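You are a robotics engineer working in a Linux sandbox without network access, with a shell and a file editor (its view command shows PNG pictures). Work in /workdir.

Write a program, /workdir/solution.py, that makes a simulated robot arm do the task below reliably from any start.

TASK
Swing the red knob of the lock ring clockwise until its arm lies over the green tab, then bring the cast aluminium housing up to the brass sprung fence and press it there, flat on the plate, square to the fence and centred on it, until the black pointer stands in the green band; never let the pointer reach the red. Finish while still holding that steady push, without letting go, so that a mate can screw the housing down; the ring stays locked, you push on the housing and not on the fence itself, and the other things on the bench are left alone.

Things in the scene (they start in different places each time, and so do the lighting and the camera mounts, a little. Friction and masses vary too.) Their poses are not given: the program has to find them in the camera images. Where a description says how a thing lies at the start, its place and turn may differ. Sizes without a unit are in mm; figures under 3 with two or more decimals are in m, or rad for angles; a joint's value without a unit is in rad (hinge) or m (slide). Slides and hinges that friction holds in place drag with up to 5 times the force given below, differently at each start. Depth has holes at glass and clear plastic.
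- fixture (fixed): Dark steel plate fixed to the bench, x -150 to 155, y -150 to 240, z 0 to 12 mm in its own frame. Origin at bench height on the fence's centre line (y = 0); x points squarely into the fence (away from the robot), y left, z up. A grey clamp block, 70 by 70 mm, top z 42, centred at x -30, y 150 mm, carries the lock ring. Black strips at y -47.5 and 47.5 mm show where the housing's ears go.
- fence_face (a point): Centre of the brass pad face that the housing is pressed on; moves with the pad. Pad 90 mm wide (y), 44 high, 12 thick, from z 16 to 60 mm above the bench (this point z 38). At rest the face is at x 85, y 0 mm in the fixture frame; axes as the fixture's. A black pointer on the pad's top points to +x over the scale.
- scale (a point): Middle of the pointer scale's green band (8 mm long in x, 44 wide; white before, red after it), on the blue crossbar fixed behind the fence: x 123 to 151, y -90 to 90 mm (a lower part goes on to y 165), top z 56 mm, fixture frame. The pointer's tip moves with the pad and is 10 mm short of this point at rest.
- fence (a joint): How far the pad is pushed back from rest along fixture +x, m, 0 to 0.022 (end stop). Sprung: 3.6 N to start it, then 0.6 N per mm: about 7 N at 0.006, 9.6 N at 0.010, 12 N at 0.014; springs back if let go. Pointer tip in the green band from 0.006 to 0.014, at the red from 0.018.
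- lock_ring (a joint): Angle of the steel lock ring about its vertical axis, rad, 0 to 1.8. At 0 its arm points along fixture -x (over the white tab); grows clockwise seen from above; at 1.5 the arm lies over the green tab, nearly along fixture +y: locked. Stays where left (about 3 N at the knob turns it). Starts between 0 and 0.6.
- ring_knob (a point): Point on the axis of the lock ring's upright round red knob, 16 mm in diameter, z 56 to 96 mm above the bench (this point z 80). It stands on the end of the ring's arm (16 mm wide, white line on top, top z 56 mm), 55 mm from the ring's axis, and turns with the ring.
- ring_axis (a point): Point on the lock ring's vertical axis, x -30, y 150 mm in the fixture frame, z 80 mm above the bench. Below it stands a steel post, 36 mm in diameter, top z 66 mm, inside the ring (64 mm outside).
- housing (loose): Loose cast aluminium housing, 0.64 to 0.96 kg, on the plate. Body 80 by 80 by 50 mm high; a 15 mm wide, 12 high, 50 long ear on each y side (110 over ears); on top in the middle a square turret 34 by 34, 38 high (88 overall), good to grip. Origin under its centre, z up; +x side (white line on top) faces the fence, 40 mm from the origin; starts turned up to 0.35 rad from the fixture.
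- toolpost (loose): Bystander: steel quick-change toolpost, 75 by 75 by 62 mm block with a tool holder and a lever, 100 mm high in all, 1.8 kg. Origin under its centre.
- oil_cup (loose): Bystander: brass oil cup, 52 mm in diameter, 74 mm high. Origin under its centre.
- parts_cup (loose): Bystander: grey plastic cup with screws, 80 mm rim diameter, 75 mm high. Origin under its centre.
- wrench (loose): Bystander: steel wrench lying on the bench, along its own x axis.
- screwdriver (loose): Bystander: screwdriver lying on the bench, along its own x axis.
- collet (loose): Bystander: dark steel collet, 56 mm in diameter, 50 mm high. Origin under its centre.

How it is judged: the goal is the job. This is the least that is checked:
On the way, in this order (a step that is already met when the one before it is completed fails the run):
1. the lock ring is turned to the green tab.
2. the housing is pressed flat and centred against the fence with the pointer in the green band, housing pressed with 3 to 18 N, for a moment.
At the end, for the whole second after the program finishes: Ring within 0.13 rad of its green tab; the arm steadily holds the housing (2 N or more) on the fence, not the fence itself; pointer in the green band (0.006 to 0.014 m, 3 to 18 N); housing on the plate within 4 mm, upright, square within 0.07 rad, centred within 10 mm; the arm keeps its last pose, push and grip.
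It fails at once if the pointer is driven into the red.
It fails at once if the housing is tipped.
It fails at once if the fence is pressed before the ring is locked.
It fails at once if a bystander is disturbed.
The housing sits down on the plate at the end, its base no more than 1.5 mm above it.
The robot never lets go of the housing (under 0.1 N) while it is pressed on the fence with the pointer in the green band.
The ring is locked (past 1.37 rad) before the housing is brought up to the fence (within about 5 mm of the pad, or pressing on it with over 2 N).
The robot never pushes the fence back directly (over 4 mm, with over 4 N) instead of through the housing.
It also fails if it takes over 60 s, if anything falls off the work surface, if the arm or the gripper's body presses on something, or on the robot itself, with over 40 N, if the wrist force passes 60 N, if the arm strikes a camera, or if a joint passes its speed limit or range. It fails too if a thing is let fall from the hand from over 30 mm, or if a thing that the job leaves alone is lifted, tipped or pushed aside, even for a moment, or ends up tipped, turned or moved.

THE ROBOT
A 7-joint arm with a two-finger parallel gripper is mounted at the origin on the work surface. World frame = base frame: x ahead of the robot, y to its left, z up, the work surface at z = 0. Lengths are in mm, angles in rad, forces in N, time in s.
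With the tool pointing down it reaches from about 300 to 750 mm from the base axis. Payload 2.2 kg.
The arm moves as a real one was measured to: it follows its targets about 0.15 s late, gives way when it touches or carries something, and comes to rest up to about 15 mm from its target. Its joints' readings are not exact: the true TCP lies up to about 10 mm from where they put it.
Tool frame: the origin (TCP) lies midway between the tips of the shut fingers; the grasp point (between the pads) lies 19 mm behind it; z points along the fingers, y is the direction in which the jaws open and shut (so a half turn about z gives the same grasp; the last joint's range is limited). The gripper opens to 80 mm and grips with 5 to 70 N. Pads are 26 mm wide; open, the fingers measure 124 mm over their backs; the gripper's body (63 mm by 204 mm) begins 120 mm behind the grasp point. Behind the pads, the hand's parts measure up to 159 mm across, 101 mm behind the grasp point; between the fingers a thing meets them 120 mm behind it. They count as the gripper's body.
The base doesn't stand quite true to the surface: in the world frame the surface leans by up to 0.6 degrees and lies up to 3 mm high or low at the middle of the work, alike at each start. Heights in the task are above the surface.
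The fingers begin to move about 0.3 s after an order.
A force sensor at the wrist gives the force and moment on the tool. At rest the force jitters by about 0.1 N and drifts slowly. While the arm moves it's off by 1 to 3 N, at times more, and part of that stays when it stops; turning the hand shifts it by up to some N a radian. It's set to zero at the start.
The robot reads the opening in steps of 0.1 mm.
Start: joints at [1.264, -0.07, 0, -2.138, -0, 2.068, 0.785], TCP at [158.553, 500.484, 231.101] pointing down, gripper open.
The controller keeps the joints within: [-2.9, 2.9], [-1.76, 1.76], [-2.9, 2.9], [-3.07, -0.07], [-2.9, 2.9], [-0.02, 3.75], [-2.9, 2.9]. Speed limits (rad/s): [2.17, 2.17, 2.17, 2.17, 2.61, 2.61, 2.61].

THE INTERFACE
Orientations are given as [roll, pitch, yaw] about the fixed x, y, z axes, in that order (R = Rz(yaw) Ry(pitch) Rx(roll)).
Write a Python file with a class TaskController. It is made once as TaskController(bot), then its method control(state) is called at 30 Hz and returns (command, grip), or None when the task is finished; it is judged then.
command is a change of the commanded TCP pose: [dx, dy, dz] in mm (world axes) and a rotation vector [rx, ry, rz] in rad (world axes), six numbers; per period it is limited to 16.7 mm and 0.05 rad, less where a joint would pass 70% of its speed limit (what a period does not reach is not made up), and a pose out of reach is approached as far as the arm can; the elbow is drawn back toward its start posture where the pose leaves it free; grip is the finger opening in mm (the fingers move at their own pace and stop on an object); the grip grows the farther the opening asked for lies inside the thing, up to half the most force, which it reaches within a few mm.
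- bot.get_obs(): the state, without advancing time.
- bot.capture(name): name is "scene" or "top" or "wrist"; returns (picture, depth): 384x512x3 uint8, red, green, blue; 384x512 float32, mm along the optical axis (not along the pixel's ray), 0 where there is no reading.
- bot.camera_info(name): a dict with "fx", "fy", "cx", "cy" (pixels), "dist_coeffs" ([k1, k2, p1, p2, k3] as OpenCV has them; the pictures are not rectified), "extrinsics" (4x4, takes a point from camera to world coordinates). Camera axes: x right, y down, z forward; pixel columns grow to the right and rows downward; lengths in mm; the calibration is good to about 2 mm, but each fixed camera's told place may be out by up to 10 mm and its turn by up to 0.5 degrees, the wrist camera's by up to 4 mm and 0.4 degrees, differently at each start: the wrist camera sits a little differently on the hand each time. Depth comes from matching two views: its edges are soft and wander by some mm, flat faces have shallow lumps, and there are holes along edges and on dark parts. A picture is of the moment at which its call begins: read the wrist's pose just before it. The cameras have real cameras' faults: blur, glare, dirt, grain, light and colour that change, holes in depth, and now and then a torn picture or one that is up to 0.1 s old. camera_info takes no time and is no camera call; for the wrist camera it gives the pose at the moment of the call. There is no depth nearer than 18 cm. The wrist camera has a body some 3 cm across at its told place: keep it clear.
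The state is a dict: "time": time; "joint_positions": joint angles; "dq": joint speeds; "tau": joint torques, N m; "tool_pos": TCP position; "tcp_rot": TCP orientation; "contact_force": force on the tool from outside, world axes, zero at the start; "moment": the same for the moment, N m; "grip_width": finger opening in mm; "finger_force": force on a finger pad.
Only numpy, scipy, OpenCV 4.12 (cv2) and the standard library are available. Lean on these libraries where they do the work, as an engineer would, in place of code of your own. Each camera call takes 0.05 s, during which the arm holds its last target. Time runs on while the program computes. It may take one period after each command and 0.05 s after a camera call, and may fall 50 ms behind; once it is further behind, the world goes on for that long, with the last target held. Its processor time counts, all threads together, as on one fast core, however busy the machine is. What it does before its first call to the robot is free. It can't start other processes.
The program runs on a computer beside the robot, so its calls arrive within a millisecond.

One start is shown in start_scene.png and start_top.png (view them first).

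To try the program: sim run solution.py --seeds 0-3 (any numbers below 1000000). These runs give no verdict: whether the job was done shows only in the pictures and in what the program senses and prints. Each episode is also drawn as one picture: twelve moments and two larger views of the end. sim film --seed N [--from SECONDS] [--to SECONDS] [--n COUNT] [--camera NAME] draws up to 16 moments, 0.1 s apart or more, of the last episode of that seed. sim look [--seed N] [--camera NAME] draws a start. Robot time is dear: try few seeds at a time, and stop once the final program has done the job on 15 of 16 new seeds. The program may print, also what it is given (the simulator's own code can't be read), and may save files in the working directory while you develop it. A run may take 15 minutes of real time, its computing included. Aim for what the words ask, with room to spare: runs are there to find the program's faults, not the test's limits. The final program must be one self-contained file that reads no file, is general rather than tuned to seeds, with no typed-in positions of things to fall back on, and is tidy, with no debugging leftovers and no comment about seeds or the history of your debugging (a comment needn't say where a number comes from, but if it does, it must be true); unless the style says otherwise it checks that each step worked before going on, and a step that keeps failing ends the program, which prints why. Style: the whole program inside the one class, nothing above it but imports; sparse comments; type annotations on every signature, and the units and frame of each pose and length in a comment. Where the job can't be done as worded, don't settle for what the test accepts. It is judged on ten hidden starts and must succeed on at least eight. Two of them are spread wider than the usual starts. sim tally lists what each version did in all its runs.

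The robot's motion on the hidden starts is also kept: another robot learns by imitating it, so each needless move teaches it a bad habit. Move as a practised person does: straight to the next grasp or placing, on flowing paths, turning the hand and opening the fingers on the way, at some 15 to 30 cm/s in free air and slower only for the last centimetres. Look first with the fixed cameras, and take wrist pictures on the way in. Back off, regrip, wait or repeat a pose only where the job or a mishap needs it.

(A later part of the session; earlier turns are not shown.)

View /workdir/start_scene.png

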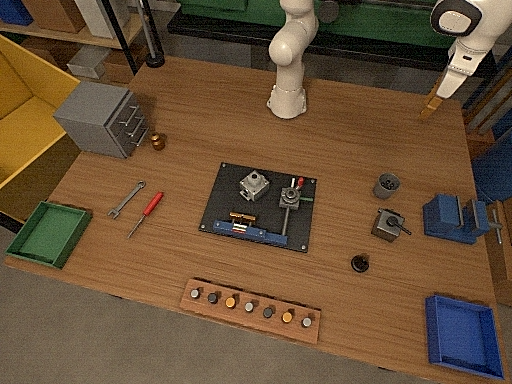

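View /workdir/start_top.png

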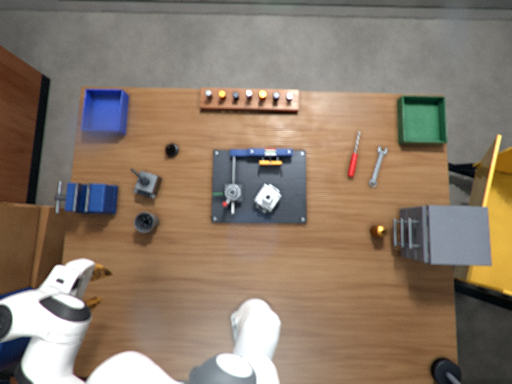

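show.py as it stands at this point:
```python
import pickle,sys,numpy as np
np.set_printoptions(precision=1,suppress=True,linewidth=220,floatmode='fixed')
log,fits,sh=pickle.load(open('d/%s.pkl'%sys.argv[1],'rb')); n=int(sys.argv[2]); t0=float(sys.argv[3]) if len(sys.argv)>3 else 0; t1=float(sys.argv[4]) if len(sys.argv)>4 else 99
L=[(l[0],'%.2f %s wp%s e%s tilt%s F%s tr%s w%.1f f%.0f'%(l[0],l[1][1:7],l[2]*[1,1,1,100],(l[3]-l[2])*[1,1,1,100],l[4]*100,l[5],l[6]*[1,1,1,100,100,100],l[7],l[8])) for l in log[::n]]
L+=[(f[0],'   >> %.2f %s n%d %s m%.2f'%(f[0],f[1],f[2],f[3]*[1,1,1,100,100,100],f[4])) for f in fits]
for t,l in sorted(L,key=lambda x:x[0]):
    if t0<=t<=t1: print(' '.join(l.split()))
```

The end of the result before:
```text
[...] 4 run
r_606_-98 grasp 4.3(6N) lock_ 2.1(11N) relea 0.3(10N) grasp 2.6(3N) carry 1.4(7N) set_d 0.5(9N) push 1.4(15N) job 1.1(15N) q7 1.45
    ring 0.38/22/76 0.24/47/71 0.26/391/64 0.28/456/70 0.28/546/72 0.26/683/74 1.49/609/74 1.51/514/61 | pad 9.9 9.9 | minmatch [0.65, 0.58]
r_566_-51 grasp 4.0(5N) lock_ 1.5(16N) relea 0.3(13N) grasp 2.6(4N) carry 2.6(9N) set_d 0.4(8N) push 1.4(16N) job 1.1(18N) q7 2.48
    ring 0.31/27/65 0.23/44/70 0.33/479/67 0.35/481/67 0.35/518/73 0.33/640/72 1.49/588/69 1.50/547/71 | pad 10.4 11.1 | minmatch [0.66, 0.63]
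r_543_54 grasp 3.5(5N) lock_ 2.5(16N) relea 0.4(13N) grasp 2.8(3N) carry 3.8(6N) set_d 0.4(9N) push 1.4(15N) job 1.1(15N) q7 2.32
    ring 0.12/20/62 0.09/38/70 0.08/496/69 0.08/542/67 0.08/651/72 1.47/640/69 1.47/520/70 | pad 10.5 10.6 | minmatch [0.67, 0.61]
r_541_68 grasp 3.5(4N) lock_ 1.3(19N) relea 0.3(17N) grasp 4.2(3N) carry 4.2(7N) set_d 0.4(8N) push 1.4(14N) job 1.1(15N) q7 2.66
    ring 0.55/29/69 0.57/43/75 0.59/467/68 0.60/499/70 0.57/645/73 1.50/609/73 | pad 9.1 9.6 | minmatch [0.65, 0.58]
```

```bash
cd /workdir; python3 show.py r_541_68 5 5 16 | grep -v '>>'; python3 show.py r_543_54 3 4.9 6.6 | grep -v '>>'; cp $(ls -t pics/film_*_11.png | head -1) b.png
```

View /workdir/b.png

```text
5.02 releas wp[-33.4 204.9 73.0 6.1] e[-0.0 0.2 1.7 3.8] tilt[0.8 0.1] F[-15.5 -5.8 3.4] tr[7.1 4.9 5.0 0.0 0.7 0.1] w12.9 f35
5.33 grasp wp[-33.4 204.9 73.3 6.1] e[0.2 0.4 2.0 2.6] tilt[ 0.6 -0.1] F[-1.2 -1.0 -0.8] tr[5.7 4.7 4.6 0.2 0.9 0.5] w17.6 f0
5.50 grasp wp[-33.4 204.9 83.0 6.1] e[ 5.8 3.9 -4.5 2.5] tilt[1.4 0.4] F[0.3 0.3 0.4] tr[3.2 3.4 2.6 0.3 1.4 0.5] w33.5 f0
5.67 grasp wp[-33.4 204.9 101.8 6.1] e[ 4.7 3.8 -22.6 2.5] tilt[0.7 0.3] F[-0.4 -0.3 -1.3] tr[1.0 2.2 3.0 0.2 1.5 0.2] w41.7 f0
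5.83 grasp wp[-32.8 201.6 120.5 6.0] e[ 5.1 10.3 -25.0 2.1] tilt[0.3 0.9] F[ 0.3 -0.4 -0.9] tr[-0.6 0.9 4.3 0.1 1.4 -0.2] w56.6 f0
6.05 grasp wp[-27.9 171.4 130.0 5.3] e[-0.1 35.4 -3.2 2.2] tilt[0.1 1.1] F[-0.2 0.0 1.1] tr[-1.4 -0.5 3.3 -0.0 1.1 -0.3] w62.0 f0
6.22 grasp wp[-21.2 131.1 130.0 4.4] e[-1.3 49.6 0.5 0.7] tilt[-0.3 -0.2] F[-0.2 1.7 0.9] tr[-1.7 -1.5 2.0 -0.1 0.9 -0.3] w62.0 f0
6.38 grasp wp[-13.2 82.6 130.0 3.3] e[-3.4 49.7 -4.2 -0.9] tilt[-2.3 -2.1] F[-0.4 -0.3 -1.1] tr[-1.5 -1.5 1.5 -0.0 0.5 -0.2] w62.0 f0
6.55 grasp wp[ -5.1 33.3 130.0 2.1] e[-4.2 48.6 -3.2 -1.1] tilt[-2.9 -2.3] F[0.0 0.8 0.1] tr[-1.3 -1.2 1.2 0.1 0.3 -0.0] w62.0 f0
6.72 grasp wp[ 1.8 -9.0 129.8 1.1] e[-4.5 40.6 -1.8 -1.3] tilt[-2.8 -1.8] F[ 0.8 0.8 -0.8] tr[-1.0 -0.9 0.9 0.1 0.1 0.1] w62.0 f0
6.93 grasp wp[ 4.2 -23.1 128.4 5.0] e[-1.0 3.5 -0.3 -6.2] tilt[-2.5 -1.0] F[ 1.3 -1.9 0.8] tr[-0.7 0.6 0.8 0.1 -0.2 0.3] w62.0 f0
7.10 grasp wp[ 4.5 -24.9 128.5 15.8] e[ -1.8 -0.1 -1.0 -13.7] tilt[-1.9 -0.5] F[-0.3 -1.4 0.5] tr[ 0.1 4.2 1.1 0.1 -0.9 0.5] w62.0 f0
7.27 grasp wp[ 5.0 -27.6 128.7 32.1] e[ -3.2 12.0 -1.6 -20.7] tilt[-1.0 -0.3] F[-0.0 2.1 -0.2] tr[ 0.7 2.4 1.8 0.0 -1.5 0.5] w62.0 f0
7.43 grasp wp[ 5.7 -31.0 128.9 52.5] e[ -0.4 6.4 -1.6 -26.8] tilt[-0.5 -0.3] F[-0.9 -0.1 -0.2] tr[ 0.4 -1.1 2.6 -0.0 -1.8 0.5] w62.0 f0
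7.60 grasp wp[ 6.4 -34.7 129.1 75.3] e[ 0.8 -0.0 -0.3 -30.9] tilt[-0.4 0.0] F[ 0.1 -1.3 0.0] tr[-0.0 0.3 2.9 -0.1 -1.9 0.5] w62.0 f0
7.77 grasp wp[ 7.1 -38.5 129.4 98.3] e[ -2.1 6.8 0.4 -31.8] tilt[-0.3 0.2] F[ 0.0 -0.4 0.8] tr[ 0.1 0.1 2.5 -0.4 -2.0 0.5] w62.0 f0
7.93 grasp wp[ 7.8 -42.0 129.6 119.5] e[ -1.7 6.1 -0.4 -30.2] tilt[-0.2 -0.0] F[-1.3 0.6 -0.2] tr[ 0.4 -2.1 2.4 -0.6 -2.0 0.5] w62.0 f0
8.10 grasp wp[ 8.4 -44.9 129.8 136.9] e[ 0.3 0.3 -0.7 -26.2] tilt[-0.2 -0.0] F[ 0.1 -0.9 0.1] tr[ 0.4 -1.5 2.6 -0.8 -2.0 0.5] w62.0 f0
8.32 grasp wp[ 8.7 -47.3 123.2 151.8] e[ -1.9 6.3 7.3 -17.9] tilt[-0.3 0.1] F[ 0.4 -0.2 0.7] tr[ 0.2 -0.9 2.5 -0.9 -2.0 0.5] w62.0 f0
8.53 grasp wp[ 8.2 -47.8 104.9 155.5] e[-4.2 2.8 20.7 -7.3] tilt[-0.3 0.1] F[ 0.2 -0.7 -0.1] tr[ 0.5 -1.5 1.1 -0.8 -1.8 0.4] w62.0 f0
8.75 grasp wp[ 7.8 -47.7 84.1 154.7] e[-5.2 -2.1 21.5 -1.7] tilt[-0.2 -0.2] F[-0.3 -0.6 -0.3] tr[ 1.3 -0.9 -0.1 -0.6 -1.5 0.2] w62.0 f0
8.97 grasp wp[ 7.8 -47.7 71.3 154.4] e[-4.0 -0.4 10.8 -0.8] tilt[-0.4 -0.8] F[ 0.1 -0.2 -0.8] tr[ 2.0 -0.6 0.0 -0.4 -1.3 -0.1] w62.0 f0
9.13 grasp wp[ 7.9 -47.7 70.0 154.4] e[-2.7 -2.0 1.7 -1.1] tilt[-0.3 -1.0] F[-0.1 0.0 0.1] tr[ 3.1 -0.2 1.4 -0.0 -1.4 -0.2] w62.0 f0
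9.30 grasp wp[ 7.9 -47.7 70.0 154.4] e[-1.1 -1.8 0.7 -1.2] tilt[ 0.0 -0.8] F[-0.3 0.7 0.9] tr[ 4.3 0.8 2.5 0.4 -1.6 -0.0] w58.6 f0
9.47 grasp wp[ 7.9 -47.7 70.0 154.4] e[-0.4 -0.7 1.2 -0.9] tilt[ 0.2 -0.6] F[-0.2 0.8 0.6] tr[ 4.7 1.3 2.4 0.8 -1.6 0.4] w43.0 f0
9.63 carry_ wp[ 7.9 -47.7 70.6 154.4] e[-0.2 -0.7 0.6 -0.5] tilt[ 0.2 -0.4] F[-1.0 0.7 1.0] tr[ 5.0 1.7 1.9 1.1 -1.5 0.6] w32.1 f35
9.80 carry_ wp[ 7.9 -47.7 75.8 154.4] e[-0.0 -0.6 -4.6 -0.3] tilt[ 0.1 -0.2] F[-1.2 0.3 -1.1] tr[ 5.1 2.0 1.7 1.2 -1.5 0.8] w32.1 f35
9.97 carry_ wp[ 7.9 -47.5 79.9 153.0] e[ 0.5 -0.3 -8.2 1.2] tilt[ 0.2 -0.1] F[-1.0 0.7 -6.2] tr[ 4.8 2.2 3.3 1.3 -1.3 0.8] w32.1 f35
10.13 carry_ wp[ 8.0 -46.7 80.0 148.2] e[ 3.9 0.4 -4.1 6.1] tilt[1.1 0.3] F[ 0.3 1.4 -6.0] tr[ 3.2 2.2 5.7 1.3 -1.0 0.6] w32.1 f35
10.30 carry_ wp[ 8.1 -45.4 80.0 139.9] e[ 4.7 -0.6 0.3 12.2] tilt[1.4 0.7] F[ 0.3 0.3 -5.6] tr[ 0.3 2.5 5.9 1.3 -0.1 0.3] w32.1 f35
10.47 carry_ wp[ 8.2 -43.7 80.0 128.3] e[ 1.1 -1.7 -0.0 16.7] tilt[0.4 0.5] F[-0.1 1.3 -6.4] tr[-1.2 2.9 5.5 1.2 0.3 0.2] w32.1 f35
10.63 carry_ wp[ 8.4 -41.5 80.0 113.8] e[-0.3 -2.1 -0.2 20.7] tilt[0.1 0.5] F[-0.4 0.9 -6.0] tr[-1.2 3.0 5.5 1.1 0.4 0.1] w32.1 f35
10.80 carry_ wp[ 8.6 -38.8 80.0 96.7] e[-1.0 -3.2 -0.2 24.2] tilt[0.1 0.5] F[-0.5 0.4 -6.2] tr[-0.9 3.3 5.6 1.0 0.5 0.1] w32.1 f35
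10.97 carry_ wp[ 8.9 -35.9 80.0 77.4] e[-1.8 -2.1 0.3 27.4] tilt[0.2 0.6] F[ 0.0 1.2 -6.1] tr[-0.1 3.1 5.6 0.9 0.6 0.0] w32.1 f35
11.13 carry_ wp[ 9.2 -32.6 80.0 56.2] e[-1.5 -1.5 1.6 30.0] tilt[0.5 0.6] F[-0.6 1.2 -6.3] tr[0.5 2.1 5.0 0.8 0.8 0.0] w32.1 f35
11.30 carry_ wp[ 9.5 -29.2 80.0 33.7] e[-1.5 -4.2 2.3 32.0] tilt[0.5 0.4] F[-0.2 1.0 -6.2] tr[1.1 1.8 3.7 0.8 1.1 0.0] w32.1 f35
11.47 carry_ wp[ 9.8 -25.6 80.0 10.5] e[-1.4 -4.8 1.3 33.3] tilt[0.4 0.1] F[-0.8 1.3 -6.4] tr[2.0 2.4 2.7 1.0 1.2 0.0] w32.1 f35
11.63 carry_ wp[ 10.1 -22.0 80.0 -13.1] e[-0.8 -3.1 -0.3 34.0] tilt[0.3 0.1] F[-0.2 1.7 -5.8] tr[ 2.4 2.4 2.5 1.1 1.3 -0.0] w32.1 f35
11.80 carry_ wp[ 10.4 -18.5 80.0 -36.3] e[-0.1 -3.6 -0.5 33.9] tilt[0.2 0.1] F[ 0.2 0.7 -5.8] tr[ 2.4 2.3 2.7 1.3 1.3 -0.0] w32.1 f35
11.97 carry_ wp[ 10.7 -15.0 80.0 -58.8] e[-0.2 -4.3 0.2 33.0] tilt[0.1 0.1] F[-1.2 1.4 -5.5] tr[ 2.3 2.7 2.7 1.4 1.3 -0.0] w32.1 f35
12.13 carry_ wp[ 11.0 -11.8 80.0 -80.0] e[-1.1 -3.3 0.2 31.5] tilt[0.0 0.2] F[-0.6 1.9 -4.9] tr[ 2.6 2.8 2.5 1.5 1.2 -0.0] w32.1 f35
12.30 carry_ wp[ 11.2 -8.8 80.0 -99.3] e[-0.9 -2.8 -0.3 29.3] tilt[-0.0 0.2] F[-0.7 1.0 -6.5] tr[ 2.9 2.6 2.5 1.6 1.1 -0.0] w32.1 f35
12.47 carry_ wp[ 11.5 -6.2 80.0 -116.5] e[-0.2 -3.2 -0.4 26.5] tilt[-0.0 0.2] F[-0.5 1.2 -6.3] tr[ 3.1 2.7 2.7 1.6 1.0 -0.0] w32.1 f35
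12.63 carry_ wp[ 11.7 -4.0 80.0 -130.9] e[-0.3 -2.5 -0.2 23.1] tilt[-0.1 0.2] F[-0.4 1.0 -6.1] tr[ 3.1 2.9 2.8 1.6 0.9 -0.0] w32.1 f35
12.80 carry_ wp[ 11.8 -2.2 80.0 -142.5] e[-0.7 -1.5 -0.1 19.3] tilt[-0.1 0.3] F[-0.5 1.4 -6.2] tr[3.3 2.7 2.8 1.6 0.8 0.0] w32.1 f35
12.97 carry_ wp[ 11.9 -1.0 80.0 -150.8] e[-0.4 -1.5 -0.1 15.1] tilt[-0.1 0.3] F[-0.4 1.4 -6.4] tr[3.5 2.6 2.9 1.6 0.8 0.0] w32.1 f35
13.13 carry_ wp[ 14.3 -0.2 79.4 -155.7] e[-2.3 -1.5 0.4 10.6] tilt[-0.1 0.2] F[-0.8 1.0 -5.8] tr[3.6 2.8 3.0 1.5 0.7 0.0] w32.1 f35
13.30 carry_ wp[ 21.2 0.0 77.7 -157.1] e[-7.7 -0.8 2.2 6.0] tilt[-0.0 0.2] F[-0.9 0.7 -5.9] tr[4.3 2.8 2.7 1.4 0.7 0.0] w32.1 f35
13.47 carry_ wp[ 29.4 0.0 75.7 -157.1] e[-10.0 1.0 3.4 3.5] tilt[0.2 0.2] F[-1.1 1.8 -5.9] tr[ 5.2 2.0 1.9 1.3 0.7 -0.0] w32.1 f35
13.63 carry_ wp[ 35.0 0.0 74.2 -157.1] e[-5.9 -1.5 1.5 2.7] tilt[ 0.6 -0.1] F[-0.5 1.2 -6.1] tr[ 5.5 1.4 1.4 1.3 0.8 -0.4] w32.1 f35
13.85 set_do wp[ 35.4 0.9 72.6 -157.1] e[ 2.3 -7.5 -0.8 2.0] tilt[ 0.7 -0.5] F[ 0.1 -0.8 -8.1] tr[ 3.8 3.5 2.4 1.5 0.9 -0.9] w32.1 f35
14.02 set_do wp[ 35.3 1.1 69.6 -157.1] e[ 0.3 -0.3 2.9 1.6] tilt[ 0.1 -0.2] F[-0.5 1.4 -6.9] tr[ 2.7 4.6 2.8 1.7 0.8 -1.6] w32.1 f35
14.18 push wp[ 35.3 1.2 67.2 -157.1] e[-1.6 2.2 3.9 1.0] tilt[-0.2 -0.0] F[-1.8 1.0 -2.1] tr[ 2.7 2.7 2.0 1.7 0.7 -2.1] w32.1 f35
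14.40 push wp[ 37.6 1.3 67.2 -157.1] e[-2.7 -1.3 3.8 0.2] tilt[-0.1 0.0] F[-2.0 0.3 2.3] tr[ 3.3 2.4 0.7 1.6 0.5 -2.3] w32.1 f35
14.57 push wp[ 40.8 1.3 67.2 -157.1] e[-5.3 -1.1 3.7 0.2] tilt[-0.1 0.1] F[-2.7 -0.9 3.9] tr[ 4.5 2.6 0.7 1.6 0.4 -2.3] w32.1 f35
14.73 push wp[ 44.8 1.3 67.2 -157.1] e[-5.0 -0.1 3.7 0.1] tilt[0.3 0.2] F[-3.3 -0.0 4.2] tr[ 5.6 2.5 0.8 1.5 0.5 -2.4] w32.1 f35
14.90 push wp[ 48.9 1.3 67.2 -157.1] e[-3.2 0.8 3.6 -0.1] tilt[0.5 0.3] F[-6.9 0.1 6.3] tr[ 5.4 2.1 1.1 1.3 0.8 -2.3] w32.0 f35
15.07 push wp[ 52.2 1.3 67.2 -157.1] e[-4.0 0.8 3.7 -0.3] tilt[0.4 0.2] F[-9.2 -0.2 6.0] tr[ 5.4 1.6 1.5 1.2 1.0 -2.1] w32.1 f35
15.23 push wp[ 54.3 1.3 67.2 -157.1] e[-2.3 0.7 3.7 -0.5] tilt[0.5 0.2] F[-11.1 -0.4 6.3] tr[ 5.4 1.1 2.1 1.1 1.2 -1.8] w32.1 f35
15.40 push wp[ 54.6 1.3 67.2 -157.1] e[-0.0 0.7 3.7 -0.7] tilt[0.4 0.2] F[-12.1 -0.8 6.6] tr[ 5.3 1.0 2.3 1.1 1.4 -1.7] w32.1 f35
15.57 push wp[ 54.6 1.3 67.2 -157.1] e[ 0.5 0.7 3.6 -0.7] tilt[0.2 0.3] F[-12.3 -1.0 6.6] tr[ 5.3 1.0 2.3 1.1 1.4 -1.7] w32.1 f35
15.78 job wp[ 54.6 1.3 67.2 -157.1] e[ 0.5 0.8 3.6 -0.8] tilt[0.2 0.4] F[-12.4 -1.4 6.9] tr[ 5.3 1.0 2.3 1.1 1.4 -1.7] w32.1 f35
15.95 job wp[ 54.6 1.3 67.2 -157.1] e[ 0.5 0.8 3.6 -0.8] tilt[0.1 0.5] F[-12.4 -1.5 7.2] tr[ 5.3 1.0 2.3 1.1 1.4 -1.7] w32.1 f35
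4.97 lock_r wp[-40.5 204.0 73.0 19.2] e[-9.6 -1.9 0.4 22.4] tilt[0.8 1.1] F[-12.9 -8.5 3.5] tr[ 5.6 7.2 3.7 -1.0 0.4 0.1] w12.9 f35
5.07 lock_r wp[-37.1 204.5 73.0 12.9] e[-8.1 -0.6 0.4 18.8] tilt[0.6 0.8] F[-13.4 -6.5 2.5] tr[ 5.9 6.6 3.9 -1.2 0.5 0.1] w12.9 f35
5.17 lock_r wp[-34.7 204.8 73.0 8.6] e[-6.3 -0.5 0.2 14.8] tilt[0.5 0.5] F[-13.3 -5.7 2.8] tr[ 6.0 6.1 4.2 -1.3 0.6 0.1] w12.9 f35
5.32 lock_r wp[-33.4 204.9 73.0 6.1] e[-3.4 -1.4 0.2 8.5] tilt[0.4 0.2] F[-13.7 -4.3 3.1] tr[ 5.6 5.6 4.4 -1.3 0.7 0.1] w12.9 f35
5.47 lock_r wp[-33.4 204.9 73.0 6.1] e[-1.4 -2.1 0.1 3.6] tilt[ 0.3 -0.0] F[-12.5 -4.8 2.5] tr[ 5.4 5.0 4.7 -1.3 0.8 0.3] w12.9 f35
5.57 lock_r wp[-33.4 204.9 73.0 6.1] e[-0.9 -2.5 0.1 2.4] tilt[ 0.2 -0.2] F[-12.5 -3.2 2.0] tr[ 5.3 4.5 5.0 -1.2 0.9 0.5] w12.9 f35
5.67 lock_r wp[-33.4 204.9 73.0 6.1] e[-0.9 -2.8 0.1 2.1] tilt[ 0.1 -0.3] F[-12.6 -2.9 1.4] tr[ 5.4 4.3 5.2 -1.1 1.0 0.7] w12.9 f35
5.77 lock_r wp[-33.4 204.9 73.0 6.1] e[-0.9 -2.8 0.1 2.1] tilt[ 0.1 -0.4] F[-12.3 -3.0 1.1] tr[ 5.7 4.1 5.4 -1.0 1.0 0.8] w12.9 f35
5.87 lock_r wp[-33.4 204.9 73.0 6.1] e[-0.9 -2.8 0.2 2.2] tilt[ 0.0 -0.4] F[-12.2 -3.1 1.3] tr[ 6.1 3.9 5.6 -0.9 1.1 0.6] w12.9 f35
5.97 lock_r wp[-33.4 204.9 73.0 6.1] e[-0.9 -2.9 0.2 2.1] tilt[-0.0 -0.4] F[-12.2 -3.4 1.1] tr[ 6.5 3.6 5.7 -0.7 1.1 0.3] w12.9 f35
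6.07 lock_r wp[-33.4 204.9 73.0 6.1] e[-0.9 -2.9 0.1 1.8] tilt[-0.0 -0.4] F[-12.6 -3.0 0.8] tr[ 7.0 3.4 5.9 -0.5 1.1 -0.2] w12.9 f35
6.17 releas wp[-33.4 204.9 73.0 6.1] e[-0.8 -2.9 0.2 1.5] tilt[-0.1 -0.2] F[-12.1 -2.7 0.7] tr[ 5.3 2.8 5.9 -0.4 1.1 -0.6] w12.9 f35
6.42 releas wp[-33.4 204.9 73.0 6.1] e[-1.3 -3.1 0.1 1.1] tilt[-0.3 -0.1] F[-4.8 -2.0 -0.6] tr[ 4.5 2.4 5.9 -0.3 1.0 -0.8] w13.4 f19
6.52 grasp wp[-33.4 204.9 74.2 6.1] e[ 0.5 -1.3 0.7 1.1] tilt[0.1 0.2] F[0.3 0.9 0.5] tr[ 4.3 2.7 5.6 -0.3 0.9 -1.1] w20.5 f0
```

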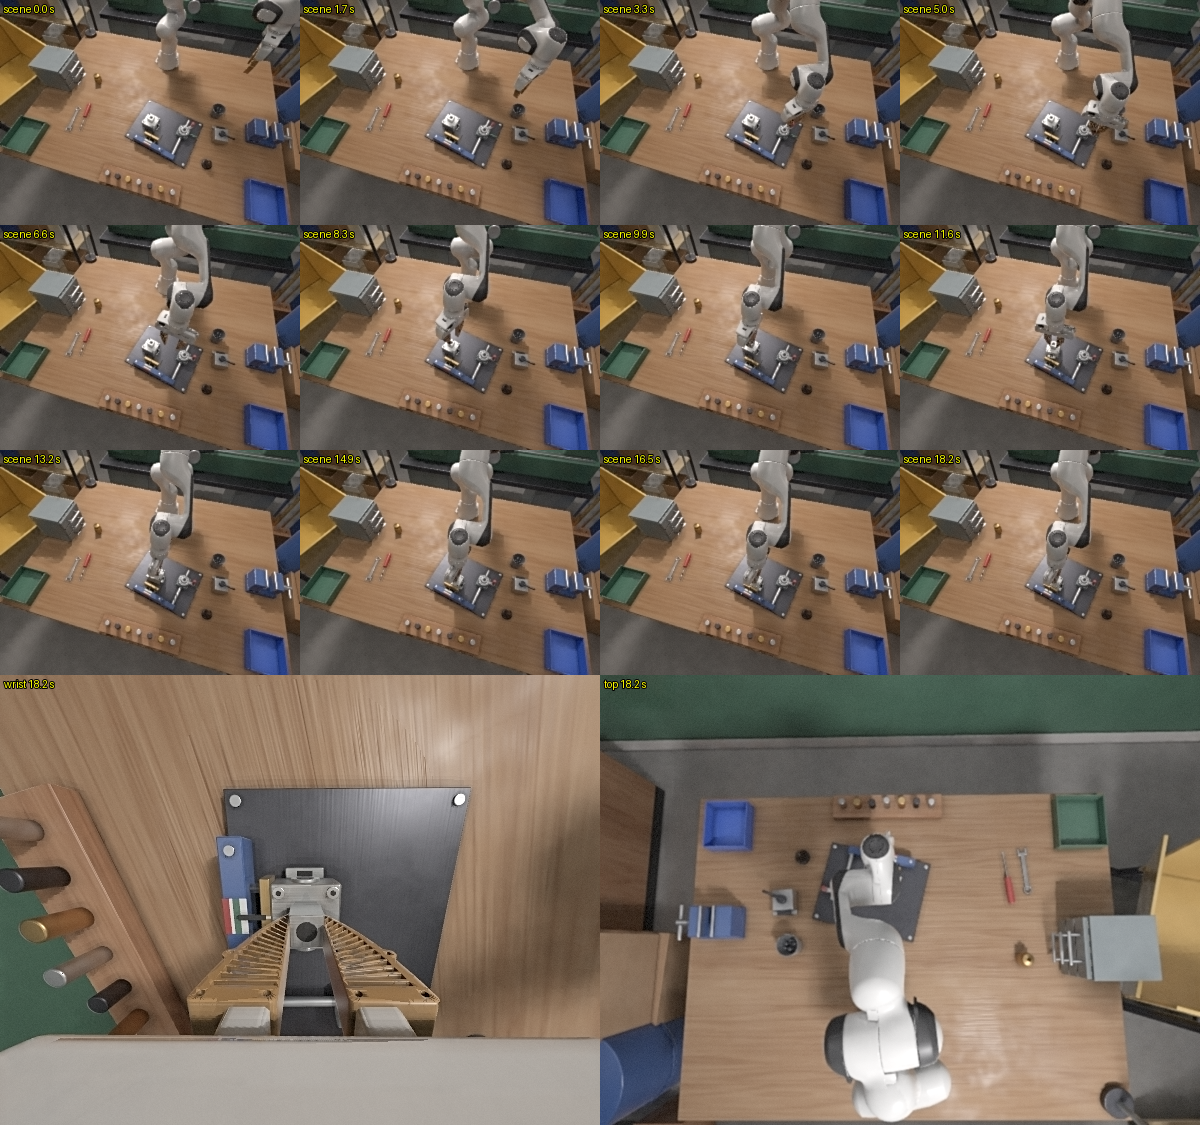

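```bash
cd /workdir; python3 show.py r_541_68 1 13.3 14.5 | cut -c1-100
cat > plot.py <<'E'
import pickle,sys,glob,os,numpy as np,cv2
rows=[]
for f in sorted(glob.glob('d/r_*'),key=os.path.getmtime)[-int(sys.argv[1]):]:
    log,fits,sh=pickle.load(open(f,'rb')); t=np.array([l[0] for l in log]); p=np.array([l[11] for l in log]); v=np.diff(p,axis=0)/np.diff(t)[:,None]
    im=np.full((260,1800,3),255,np.uint8); cv2.line(im,(0,130),(1800,130),(200,200,200))
    for k,c in enumerate([(0,0,255),(0,160,0),(255,0,0)]): cv2.polylines(im,[np.c_[t[1:]*105,130-v[:,k]*.4].astype(np.int32)],False,c,1,cv2.LINE_AA)
    for i in range(1,len(log)):
        if log[i][1]!=log[i-1][1]: cv2.putText(im,'|'+log[i][1][1:4],(int(t[i]*105),15),0,.45,(0,0,0))
    cv2.putText(im,f,(0,250),0,.5,(0,0,0)); rows.append(im)
cv2.imwrite('a.png',np.vstack(rows))
E
python3 plot.py 4
```

View /workdir/a.png

```text
13.30 carry_ wp[ 21.2 0.0 77.7 -157.1] e[-7.7 -0.8 2.2 6.0] tilt[-0.0 0.2] F[-0.9 0.7 -5.9] tr[4.3 2
13.33 carry_ wp[ 22.9 0.0 77.3 -157.1] e[-8.6 -0.5 2.6 5.2] tilt[0.0 0.2] F[-0.8 1.5 -6.0] tr[4.5 2.
13.37 carry_ wp[ 24.6 0.0 76.9 -157.1] e[-9.3 -0.1 3.0 4.6] tilt[0.1 0.2] F[-0.8 1.3 -6.2] tr[4.7 2.
13.40 carry_ wp[ 26.2 0.0 76.4 -157.1] e[-9.8 0.2 3.2 4.1] tilt[0.1 0.2] F[-0.9 1.5 -6.1] tr[4.9 2.4
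13.43 carry_ wp[ 27.8 0.0 76.0 -157.1] e[-10.0 0.6 3.4 3.7] tilt[0.2 0.2] F[-0.4 1.7 -6.1] tr[ 5.1 2
13.47 carry_ wp[ 29.4 0.0 75.7 -157.1] e[-10.0 1.0 3.4 3.5] tilt[0.2 0.2] F[-1.1 1.8 -5.9] tr[ 5.2 2
13.50 carry_ wp[ 30.8 0.0 75.3 -157.1] e[-9.7 1.2 3.3 3.3] tilt[0.3 0.2] F[-0.8 1.3 -5.3] tr[ 5.4 1.
13.53 carry_ wp[ 32.1 0.0 75.0 -157.1] e[-9.1 1.2 3.0 3.1] tilt[0.3 0.1] F[-0.8 1.3 -5.6] tr[ 5.5 1.
13.57 carry_ wp[ 33.3 0.0 74.7 -157.1] e[-8.2 1.0 2.6 3.0] tilt[0.3 0.1] F[-0.7 1.3 -5.5] tr[ 5.5 1.
13.60 carry_ wp[ 34.3 0.0 74.4 -157.1] e[-7.2 0.6 2.1 2.8] tilt[ 0.4 -0.0] F[-1.1 1.5 -6.0] tr[ 5.5 
13.63 carry_ wp[ 35.0 0.0 74.2 -157.1] e[-5.9 -1.5 1.5 2.7] tilt[ 0.6 -0.1] F[-0.5 1.2 -6.1] tr[ 5.5
>> 13.63 fix n13915 [561.5 66.4 0.2 -0.7 -2.5 -24.7] m0.75
>> 13.63 hou n3305 [30.0 -8.6 16.7 0.0 0.0 2.9] m0.69
13.72 carry_ wp[ 35.8 0.3 74.2 -157.1] e[-2.0 -4.4 -0.5 2.3] tilt[ 0.7 -0.3] F[-0.1 1.1 -6.1] tr[ 5.
13.75 carry_ wp[ 35.7 0.5 74.4 -157.1] e[-0.4 -5.9 -1.3 2.2] tilt[ 0.8 -0.4] F[-0.1 1.0 -6.2] tr[ 4.
13.78 set_do wp[ 35.6 0.7 73.8 -157.1] e[ 0.9 -7.0 -1.3 2.1] tilt[ 0.8 -0.5] F[-0.2 0.0 -8.0] tr[ 4.
13.82 set_do wp[ 35.5 0.8 73.2 -157.1] e[ 1.8 -7.6 -1.2 2.0] tilt[ 0.8 -0.5] F[-0.5 -0.6 -8.1] tr[ 4
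13.85 set_do wp[ 35.4 0.9 72.6 -157.1] e[ 2.3 -7.5 -0.8 2.0] tilt[ 0.7 -0.5] F[ 0.1 -0.8 -8.1] tr[ 3
13.88 set_do wp[ 35.4 1.0 72.0 -157.1] e[ 2.4 -6.9 -0.2 2.0] tilt[ 0.6 -0.5] F[ 0.6 -0.5 -8.3] tr[ 3
13.92 set_do wp[ 35.4 1.1 71.4 -157.1] e[ 2.2 -5.6 0.6 1.9] tilt[ 0.4 -0.5] F[ 0.2 -0.2 -8.0] tr[ 3.
13.95 set_do wp[ 35.3 1.1 70.8 -157.1] e[ 1.7 -3.9 1.4 1.9] tilt[ 0.3 -0.4] F[ 0.2 0.1 -8.2] tr[ 3.0
13.98 set_do wp[ 35.3 1.1 70.2 -157.1] e[ 1.0 -2.1 2.2 1.8] tilt[ 0.2 -0.3] F[ 0.2 0.5 -7.5] tr[ 2.8
14.02 set_do wp[ 35.3 1.1 69.6 -157.1] e[ 0.3 -0.3 2.9 1.6] tilt[ 0.1 -0.2] F[-0.5 1.4 -6.9] tr[ 2.7
14.05 set_do wp[ 35.3 1.2 69.0 -157.1] e[-0.3 1.2 3.5 1.5] tilt[ 0.0 -0.1] F[-1.4 1.1 -7.1] tr[ 2.6 
14.08 set_do wp[ 35.3 1.2 68.4 -157.1] e[-0.9 2.2 3.8 1.4] tilt[-0.1 -0.0] F[-1.3 1.3 -7.3] tr[ 2.6 
14.12 set_do wp[ 35.3 1.2 67.8 -157.1] e[-1.3 2.7 4.1 1.3] tilt[-0.1 0.0] F[-0.9 1.4 -7.3] tr[ 2.6 3
14.15 set_do wp[ 35.3 1.2 67.2 -157.1] e[-1.6 2.7 4.2 1.1] tilt[-0.2 -0.0] F[-0.9 0.7 -7.7] tr[ 2.6 
14.18 push wp[ 35.3 1.2 67.2 -157.1] e[-1.6 2.2 3.9 1.0] tilt[-0.2 -0.0] F[-1.8 1.0 -2.1] tr[ 2.7 2.
>> 14.18 fix n14660 [561.2 65.8 -0.0 -0.7 -2.4 -24.6] m0.75
>> 14.18 hou n3141 [34.1 1.5 12.3 0.0 0.0 0.9] m0.71
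14.27 push wp[ 35.8 1.2 67.2 -157.1] e[-1.6 0.8 3.9 0.7] tilt[-0.2 -0.0] F[-0.6 1.2 -3.6] tr[ 2.8 2.
14.30 push wp[ 36.2 1.2 67.2 -157.1] e[-1.7 0.0 3.9 0.5] tilt[-0.2 -0.0] F[-0.8 1.1 -3.6] tr[ 2.9 2.
14.33 push wp[ 36.6 1.3 67.2 -157.1] e[-1.9 -0.7 3.8 0.4] tilt[-0.1 -0.0] F[-0.9 0.8 -2.1] tr[ 3.0 2
14.37 push wp[ 37.1 1.3 67.2 -157.1] e[-2.2 -1.2 3.8 0.3] tilt[-0.1 -0.0] F[-1.0 0.9 -0.2] tr[ 3.1 2
14.40 push wp[ 37.6 1.3 67.2 -157.1] e[-2.7 -1.3 3.8 0.2] tilt[-0.1 0.0] F[-2.0 0.3 2.3] tr[ 3.3 2.4
14.43 push wp[ 38.1 1.3 67.2 -157.1] e[-3.2 -1.3 3.7 0.2] tilt[-0.1 0.0] F[-2.6 -0.6 3.7] tr[ 3.4 2.
14.47 push wp[ 38.7 1.3 67.2 -157.1] e[-3.9 -1.3 3.7 0.2] tilt[-0.2 0.0] F[-3.0 -0.8 4.2] tr[ 3.7 2.
14.50 push wp[ 39.4 1.3 67.2 -157.1] e[-4.4 -1.3 3.7 0.2] tilt[-0.1 0.0] F[-2.9 -0.8 4.1] tr[ 3.9 2.
```

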